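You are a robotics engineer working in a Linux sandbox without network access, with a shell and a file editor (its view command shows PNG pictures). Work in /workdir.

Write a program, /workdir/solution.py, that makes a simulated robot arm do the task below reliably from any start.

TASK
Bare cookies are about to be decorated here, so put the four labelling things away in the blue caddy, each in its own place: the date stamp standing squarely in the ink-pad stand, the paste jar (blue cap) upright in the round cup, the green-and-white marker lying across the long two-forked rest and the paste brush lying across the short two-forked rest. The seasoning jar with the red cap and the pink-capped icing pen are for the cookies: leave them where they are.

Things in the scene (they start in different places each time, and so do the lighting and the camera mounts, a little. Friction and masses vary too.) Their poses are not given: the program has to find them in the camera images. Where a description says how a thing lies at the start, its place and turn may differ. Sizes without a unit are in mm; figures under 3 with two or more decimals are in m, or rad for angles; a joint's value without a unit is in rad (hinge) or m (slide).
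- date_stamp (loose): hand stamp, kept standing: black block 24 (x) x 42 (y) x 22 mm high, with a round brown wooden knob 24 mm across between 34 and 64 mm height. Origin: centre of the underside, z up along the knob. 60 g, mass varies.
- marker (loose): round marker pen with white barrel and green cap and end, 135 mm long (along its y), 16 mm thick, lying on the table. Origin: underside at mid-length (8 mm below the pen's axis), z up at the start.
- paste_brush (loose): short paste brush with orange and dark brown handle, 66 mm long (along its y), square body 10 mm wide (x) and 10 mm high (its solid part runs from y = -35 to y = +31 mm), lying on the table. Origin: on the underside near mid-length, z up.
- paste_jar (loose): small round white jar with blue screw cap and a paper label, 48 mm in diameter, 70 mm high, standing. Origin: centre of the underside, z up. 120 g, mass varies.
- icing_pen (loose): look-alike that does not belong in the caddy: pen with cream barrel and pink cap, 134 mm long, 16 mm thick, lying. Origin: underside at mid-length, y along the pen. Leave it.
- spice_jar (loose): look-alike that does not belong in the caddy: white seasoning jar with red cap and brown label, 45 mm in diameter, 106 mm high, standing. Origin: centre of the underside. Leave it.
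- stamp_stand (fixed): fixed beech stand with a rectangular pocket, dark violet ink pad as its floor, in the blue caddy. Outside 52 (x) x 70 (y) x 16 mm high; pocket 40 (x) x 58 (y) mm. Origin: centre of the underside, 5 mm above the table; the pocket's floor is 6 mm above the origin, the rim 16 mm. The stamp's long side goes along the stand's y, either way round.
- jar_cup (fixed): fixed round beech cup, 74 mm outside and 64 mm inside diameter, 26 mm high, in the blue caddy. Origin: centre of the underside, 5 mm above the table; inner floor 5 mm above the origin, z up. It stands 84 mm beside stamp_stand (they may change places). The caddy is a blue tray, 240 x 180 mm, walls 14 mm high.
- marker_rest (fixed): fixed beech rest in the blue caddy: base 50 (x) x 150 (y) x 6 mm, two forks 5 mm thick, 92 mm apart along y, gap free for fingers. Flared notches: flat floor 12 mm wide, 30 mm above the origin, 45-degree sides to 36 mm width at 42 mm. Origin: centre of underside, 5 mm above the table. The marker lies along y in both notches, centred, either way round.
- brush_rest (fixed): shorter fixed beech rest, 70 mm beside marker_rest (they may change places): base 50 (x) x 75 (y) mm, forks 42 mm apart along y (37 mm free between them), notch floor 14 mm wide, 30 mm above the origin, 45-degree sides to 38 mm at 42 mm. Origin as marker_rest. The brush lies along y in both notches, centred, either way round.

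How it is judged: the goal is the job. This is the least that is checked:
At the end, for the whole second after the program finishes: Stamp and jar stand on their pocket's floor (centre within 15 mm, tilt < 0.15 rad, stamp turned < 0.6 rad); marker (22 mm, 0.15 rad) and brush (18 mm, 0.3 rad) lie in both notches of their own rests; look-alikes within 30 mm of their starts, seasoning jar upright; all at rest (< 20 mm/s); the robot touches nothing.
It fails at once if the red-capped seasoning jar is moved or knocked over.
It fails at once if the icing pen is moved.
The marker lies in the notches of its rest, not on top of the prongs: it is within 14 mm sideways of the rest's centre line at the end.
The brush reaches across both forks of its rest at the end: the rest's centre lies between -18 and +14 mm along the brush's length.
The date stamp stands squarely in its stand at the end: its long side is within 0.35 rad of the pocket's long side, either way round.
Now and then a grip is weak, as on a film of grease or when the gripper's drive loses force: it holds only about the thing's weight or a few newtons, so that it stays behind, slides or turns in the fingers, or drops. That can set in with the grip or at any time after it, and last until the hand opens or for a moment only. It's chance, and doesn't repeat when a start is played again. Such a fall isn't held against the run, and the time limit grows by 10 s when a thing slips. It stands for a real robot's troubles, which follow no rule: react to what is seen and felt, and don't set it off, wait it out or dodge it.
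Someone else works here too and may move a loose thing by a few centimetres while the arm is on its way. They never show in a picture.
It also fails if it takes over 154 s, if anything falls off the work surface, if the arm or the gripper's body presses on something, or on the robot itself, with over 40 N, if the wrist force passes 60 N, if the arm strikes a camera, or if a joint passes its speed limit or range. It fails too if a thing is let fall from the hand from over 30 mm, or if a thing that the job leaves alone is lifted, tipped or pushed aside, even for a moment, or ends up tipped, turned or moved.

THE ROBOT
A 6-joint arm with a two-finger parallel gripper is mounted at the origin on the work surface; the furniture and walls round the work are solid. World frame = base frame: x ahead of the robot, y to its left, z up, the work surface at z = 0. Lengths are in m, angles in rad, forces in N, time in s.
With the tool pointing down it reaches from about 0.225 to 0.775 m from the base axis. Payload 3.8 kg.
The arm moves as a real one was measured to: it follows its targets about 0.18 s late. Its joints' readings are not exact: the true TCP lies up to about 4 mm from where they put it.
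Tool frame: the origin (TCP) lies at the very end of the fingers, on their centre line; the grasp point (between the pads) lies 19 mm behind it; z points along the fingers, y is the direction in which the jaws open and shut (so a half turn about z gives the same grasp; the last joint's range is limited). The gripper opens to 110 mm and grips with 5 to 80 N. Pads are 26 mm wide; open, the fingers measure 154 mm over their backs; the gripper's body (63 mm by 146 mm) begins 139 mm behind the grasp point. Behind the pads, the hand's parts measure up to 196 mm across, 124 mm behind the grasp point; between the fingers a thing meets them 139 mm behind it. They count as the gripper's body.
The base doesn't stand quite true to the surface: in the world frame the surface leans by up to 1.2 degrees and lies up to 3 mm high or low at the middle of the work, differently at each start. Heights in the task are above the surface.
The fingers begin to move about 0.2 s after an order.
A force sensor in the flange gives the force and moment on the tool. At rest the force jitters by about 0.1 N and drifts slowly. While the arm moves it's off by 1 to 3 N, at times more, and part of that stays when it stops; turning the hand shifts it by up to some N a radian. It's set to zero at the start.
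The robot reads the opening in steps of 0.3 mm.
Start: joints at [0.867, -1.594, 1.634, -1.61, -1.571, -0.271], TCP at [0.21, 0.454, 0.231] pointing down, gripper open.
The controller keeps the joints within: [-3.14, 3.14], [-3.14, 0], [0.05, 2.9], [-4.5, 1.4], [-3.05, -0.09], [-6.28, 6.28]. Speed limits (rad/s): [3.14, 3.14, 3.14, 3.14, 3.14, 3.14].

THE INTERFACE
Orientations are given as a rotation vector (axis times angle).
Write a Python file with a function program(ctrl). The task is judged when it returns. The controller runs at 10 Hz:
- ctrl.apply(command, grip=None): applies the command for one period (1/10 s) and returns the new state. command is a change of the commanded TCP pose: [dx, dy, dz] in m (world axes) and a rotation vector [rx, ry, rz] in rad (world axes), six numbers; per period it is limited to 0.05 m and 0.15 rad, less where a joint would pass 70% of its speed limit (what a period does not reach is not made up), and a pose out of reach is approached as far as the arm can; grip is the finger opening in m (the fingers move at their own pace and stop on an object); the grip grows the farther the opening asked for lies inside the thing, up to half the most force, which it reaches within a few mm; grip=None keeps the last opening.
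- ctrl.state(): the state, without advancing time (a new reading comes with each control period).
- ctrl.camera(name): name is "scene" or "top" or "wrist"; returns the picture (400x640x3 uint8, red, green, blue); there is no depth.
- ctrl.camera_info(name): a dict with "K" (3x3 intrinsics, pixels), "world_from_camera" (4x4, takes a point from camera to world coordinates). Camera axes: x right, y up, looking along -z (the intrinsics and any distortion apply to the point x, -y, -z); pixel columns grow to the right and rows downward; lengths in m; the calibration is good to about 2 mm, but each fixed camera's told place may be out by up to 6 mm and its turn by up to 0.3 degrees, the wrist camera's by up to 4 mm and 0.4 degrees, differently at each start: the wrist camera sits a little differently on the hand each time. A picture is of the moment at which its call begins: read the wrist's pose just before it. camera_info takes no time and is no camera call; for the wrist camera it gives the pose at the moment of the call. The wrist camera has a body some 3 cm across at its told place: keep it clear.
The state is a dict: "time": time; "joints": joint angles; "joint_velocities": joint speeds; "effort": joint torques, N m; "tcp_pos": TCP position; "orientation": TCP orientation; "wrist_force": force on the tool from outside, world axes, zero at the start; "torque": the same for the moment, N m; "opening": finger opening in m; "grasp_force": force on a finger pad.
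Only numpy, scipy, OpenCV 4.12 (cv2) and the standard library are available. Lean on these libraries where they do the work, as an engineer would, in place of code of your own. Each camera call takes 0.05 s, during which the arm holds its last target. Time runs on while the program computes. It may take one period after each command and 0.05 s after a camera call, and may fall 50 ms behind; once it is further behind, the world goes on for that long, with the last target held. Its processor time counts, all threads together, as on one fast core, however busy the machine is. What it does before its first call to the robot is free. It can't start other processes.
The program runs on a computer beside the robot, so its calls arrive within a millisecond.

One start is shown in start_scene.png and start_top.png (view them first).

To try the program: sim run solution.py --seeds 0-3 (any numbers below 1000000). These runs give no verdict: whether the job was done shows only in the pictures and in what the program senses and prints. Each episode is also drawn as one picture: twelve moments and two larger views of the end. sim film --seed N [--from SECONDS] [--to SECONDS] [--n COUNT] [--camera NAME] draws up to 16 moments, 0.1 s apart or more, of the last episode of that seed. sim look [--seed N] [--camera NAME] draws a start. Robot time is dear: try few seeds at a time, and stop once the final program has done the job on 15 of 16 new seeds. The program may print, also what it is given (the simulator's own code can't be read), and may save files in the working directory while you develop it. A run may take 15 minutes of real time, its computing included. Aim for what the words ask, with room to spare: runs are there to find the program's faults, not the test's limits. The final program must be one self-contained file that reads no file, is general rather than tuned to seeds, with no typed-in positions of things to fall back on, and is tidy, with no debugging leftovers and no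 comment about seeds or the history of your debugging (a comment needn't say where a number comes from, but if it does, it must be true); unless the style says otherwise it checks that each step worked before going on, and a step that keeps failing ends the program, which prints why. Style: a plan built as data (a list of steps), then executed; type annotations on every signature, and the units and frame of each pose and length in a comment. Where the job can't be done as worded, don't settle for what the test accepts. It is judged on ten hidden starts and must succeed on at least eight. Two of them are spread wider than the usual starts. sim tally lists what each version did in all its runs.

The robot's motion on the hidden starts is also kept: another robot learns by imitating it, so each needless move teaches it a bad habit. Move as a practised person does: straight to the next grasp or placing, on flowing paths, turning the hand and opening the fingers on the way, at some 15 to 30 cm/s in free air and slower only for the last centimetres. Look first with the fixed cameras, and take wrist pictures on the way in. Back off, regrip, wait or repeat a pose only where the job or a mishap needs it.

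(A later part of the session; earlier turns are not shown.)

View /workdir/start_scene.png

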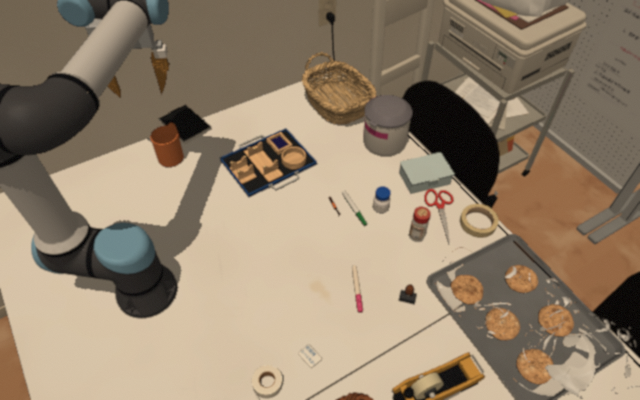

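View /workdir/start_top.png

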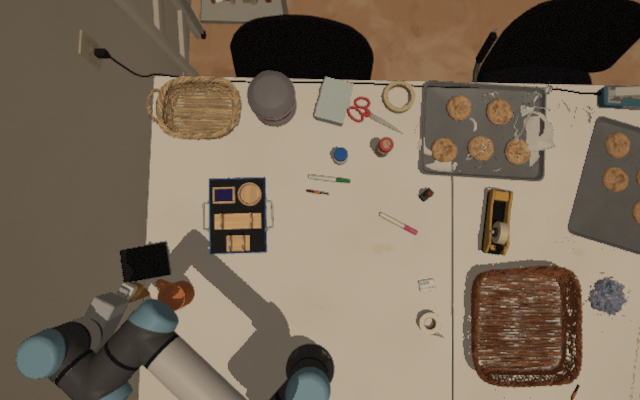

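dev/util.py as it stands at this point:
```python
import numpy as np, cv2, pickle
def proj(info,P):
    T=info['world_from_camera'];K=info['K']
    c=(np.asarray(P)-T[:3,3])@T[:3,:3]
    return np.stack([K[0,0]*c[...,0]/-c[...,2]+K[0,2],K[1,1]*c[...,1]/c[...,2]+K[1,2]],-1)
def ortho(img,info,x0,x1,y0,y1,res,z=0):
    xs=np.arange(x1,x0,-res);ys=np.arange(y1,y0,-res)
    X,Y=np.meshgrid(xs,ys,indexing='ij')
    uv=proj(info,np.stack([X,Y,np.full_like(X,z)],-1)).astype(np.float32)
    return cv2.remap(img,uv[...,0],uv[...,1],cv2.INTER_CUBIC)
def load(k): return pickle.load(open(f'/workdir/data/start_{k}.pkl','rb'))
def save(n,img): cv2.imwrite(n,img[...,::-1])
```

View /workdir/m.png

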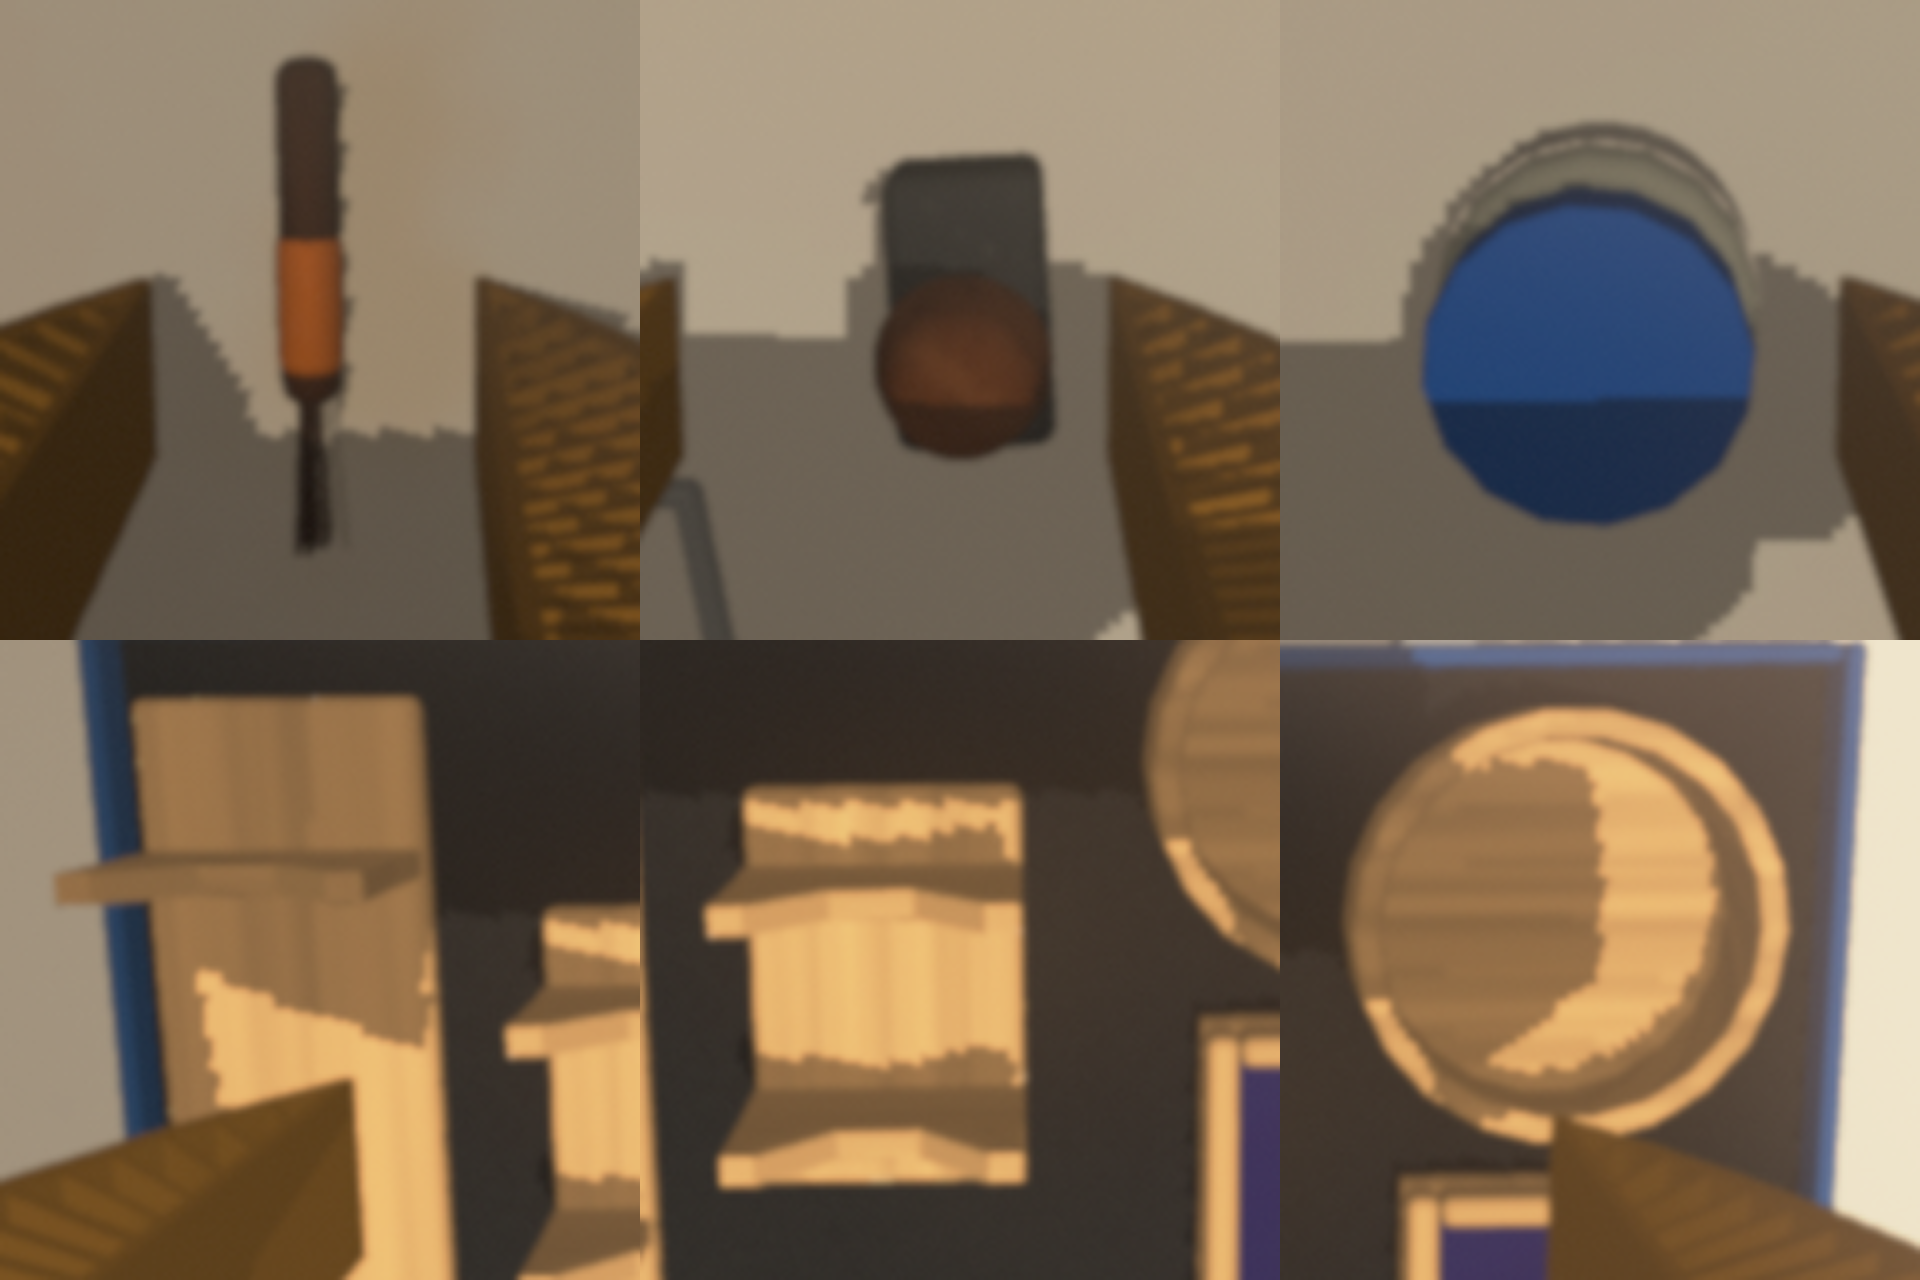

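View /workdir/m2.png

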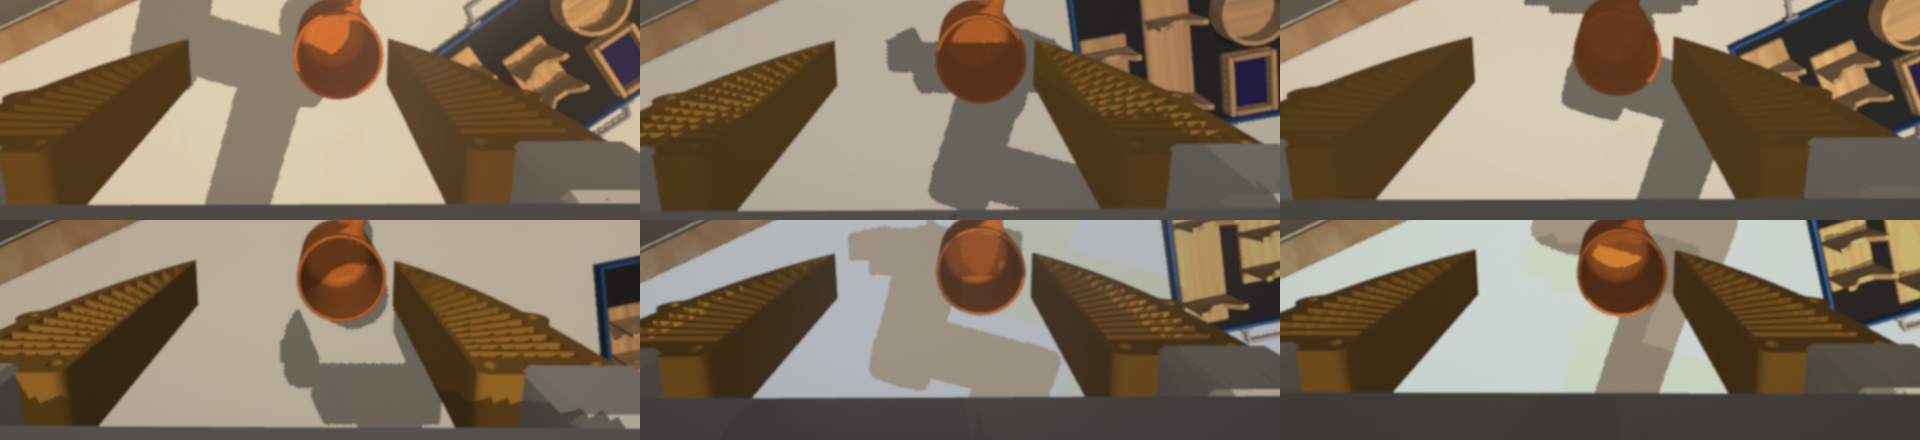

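```bash
cd /workdir/dev; python3 -c "
from util import *
from scipy.spatial.transform import Rotation as R
np.set_printoptions(precision=2,suppress=True,linewidth=200)
log,pics=pickle.load(open('../data/probe1.pkl','rb'))
for k,(c,g,s) in enumerate(log):
    if 254<k<268 or 366<k<380 or 166<k<176: print(k,'%.2f'%s['time'],c[2]*1e3,g,(s['tcp_pos'])*1e3,s['wrist_force'],'%.1f %.1f'%(s['opening']*1e3,s['grasp_force']))
np.set_printoptions(precision=5)
for k in (0,3,12,30,43):
    t,s,i,im=pics[k]; T=np.eye(4);T[:3,:3]=R.from_rotvec(s['orientation']).as_matrix();T[:3,3]=s['tcp_pos']
    print(t,(np.linalg.inv(T)@i['world_from_camera'])[:3].ravel())
# mean of start wrist pictures with nominal finger lines
d=load(0);s=d['state'];T=np.eye(4);T[:3,:3]=R.from_rotvec(s['orientation']).as_matrix();T[:3,3]=s['tcp_pos']
info=dict(K=d['wrist_info']['K'],world_from_camera=np.linalg.inv(T)@d['wrist_info']['world_from_camera'])
m=np.median([load(k)['wrist'] for k in range(20)],0).astype(np.uint8)
m=cv2.resize(m,None,fx=3,fy=3,interpolation=cv2.INTER_CUBIC)
for sy in(-1,1):
  for sx in(-1,1):
    for z in np.arange(0,-.15,-.01):
      for t in (0,.022):
        u=proj(info,[sx*.013,sy*(s['opening']/2+t),z]);cv2.circle(m,tuple(int(v*3+1) for v in u),3,(255,0,0) if t==0 else (0,255,0),-1)
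save('../m.png',m[500:])
"
```

View /workdir/m.png

```text
167 18.65 57.96296296296296 None [ 694.8  -103.91   45.63] [-3.35  0.15 -2.21] 38.0 40.2
168 18.75 82.03703703703705 None [ 694.63 -103.89   52.5 ] [-3.42 -0.36 -2.24] 38.0 40.1
169 18.85 95.0 None [ 694.99 -104.01   68.08] [-2.61  0.6  -0.4 ] 38.0 40.2
170 19.00 95.0 None [ 695.42 -104.14   88.21] [-3.52  0.06 -0.22] 38.0 40.2
171 19.10 95.0 None [ 695.2  -104.06   92.73] [-3.36  0.19 -0.95] 38.0 40.2
172 19.20 95.0 None [ 695.03 -104.01   94.18] [-3.57 -0.24 -0.8 ] 38.0 40.2
173 19.30 95.0 None [ 694.97 -103.99   94.65] [-3.5  -0.27 -1.17] 38.0 40.2
174 19.45 92.28571428571429 None [ 694.97 -103.99   94.69] [-3.14 -0.78 -0.64] 38.0 40.2
175 19.55 85.28571428571428 None [ 695.04 -104.02   93.16] [-3.26 -0.1  -0.64] 38.0 40.2
255 28.20 -3.469446951953614e-15 None [ 447.   -347.01    1.71] [-3.33  0.39  0.17] 50.1 0.0
256 28.30 -1.0000000000000036 None [ 447.   -347.      0.71] [-3.12  0.05  0.09] 50.1 0.0
257 28.40 -2.0000000000000036 None [ 447.   -347.     -0.29] [-3.08 -0.19 -0.07] 50.1 0.0
258 28.50 -3.0000000000000036 None [ 447.04 -347.05   -1.22] [-3.51  0.19  2.87] 50.1 1.2
259 28.60 -4.0000000000000036 None [ 447.15 -347.19   -1.98] [-4.32  0.71  7.16] 50.1 3.4
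260 28.70 -4.0000000000000036 None [ 447.26 -347.31   -2.64] [-5.25  1.77 10.59] 50.1 5.5
261 28.80 -4.0000000000000036 None [ 447.32 -347.38   -2.95] [-6.03  2.55 13.06] 50.1 6.4
262 28.90 -4.0000000000000036 None [ 447.35 -347.41   -3.05] [-5.87  3.13 13.46] 50.1 6.7
263 29.00 -4.0000000000000036 None [ 447.35 -347.42   -3.09] [-5.99  2.93 13.86] 50.1 6.8
264 29.10 -4.0000000000000036 None [ 447.36 -347.42   -3.09] [-6.23  3.03 13.52] 50.1 6.9
265 29.20 -2.7037037037037073 None [ 447.35 -347.41   -3.02] [-5.83  2.69 13.33] 50.1 6.6
266 29.30 -0.2962962962962993 None [ 447.26 -347.31   -2.47] [-5.52  2.02  8.74] 50.1 4.5
267 29.40 0.9999999999999966 None [ 447.12 -347.14   -1.27] [-4.48  1.    2.23] 50.1 1.3
367 40.15 -3.469446951953614e-15 None [ 381.   -206.      1.71] [-5.24  3.72  0.42] 45.0 0.0
368 40.25 -1.0000000000000036 None [ 381.  -206.     0.7] [-5.02  3.91  0.91] 45.0 0.1
369 40.35 -2.0000000000000036 None [ 381.06 -206.09   -0.21] [-5.64  3.59  3.21] 45.0 1.4
370 40.45 -3.0000000000000036 None [ 381.18 -206.2    -1.04] [-6.61  4.84  7.62] 45.0 3.7
371 40.55 -3.0000000000000036 None [ 381.3  -206.32   -1.78] [-7.01  5.64 12.63] 45.0 6.2
372 40.65 -3.0000000000000036 None [ 381.37 -206.39   -2.13] [-7.89  6.28 15.19] 45.0 7.4
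373 40.75 -3.0000000000000036 None [ 381.4  -206.42   -2.25] [-8.04  6.46 16.03] 45.0 7.8
374 40.85 -3.0000000000000036 None [ 381.41 -206.42   -2.29] [-8.01  6.6  16.09] 45.0 7.9
375 40.95 -3.0000000000000036 None [ 381.41 -206.43   -2.31] [-8.23  6.02 16.35] 45.0 7.9
376 41.05 -1.7037037037037073 None [ 381.4  -206.41   -2.23] [-7.92  6.6  15.59] 45.0 7.6
377 41.15 0.7037037037037007 None [ 381.3  -206.32   -1.64] [-6.93  5.56 10.89] 45.0 5.2
378 41.25 1.9999999999999967 None [ 381.14 -206.15   -0.37] [-5.52  4.51  3.51] 45.0 1.5
379 41.35 1.9999999999999967 None [ 381.04 -206.04    0.9 ] [-4.94  4.14  0.84] 45.0 0.0
start [ 0.00088 -0.98022 -0.19791 -0.06608 -1.      -0.00086 -0.00019 -0.01182  0.00002  0.19791 -0.98022 -0.22137]
caddy_mv [ 0.00089 -0.98022 -0.1979  -0.06608 -1.      -0.00087 -0.00019 -0.01182  0.00002  0.1979  -0.98022 -0.22137]
stamp_mv [ 0.00089 -0.98022 -0.19791 -0.06608 -1.      -0.00087 -0.00019 -0.01182  0.00002  0.19791 -0.98022 -0.22137]
jar [ 0.00088 -0.98022 -0.19792 -0.06609 -1.      -0.00086 -0.00019 -0.01181  0.00002  0.19792 -0.98022 -0.22136]
marker_mv [ 0.00088 -0.98022 -0.1979  -0.06609 -1.      -0.00086 -0.00019 -0.01182  0.00001  0.1979  -0.98022 -0.22137]
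```

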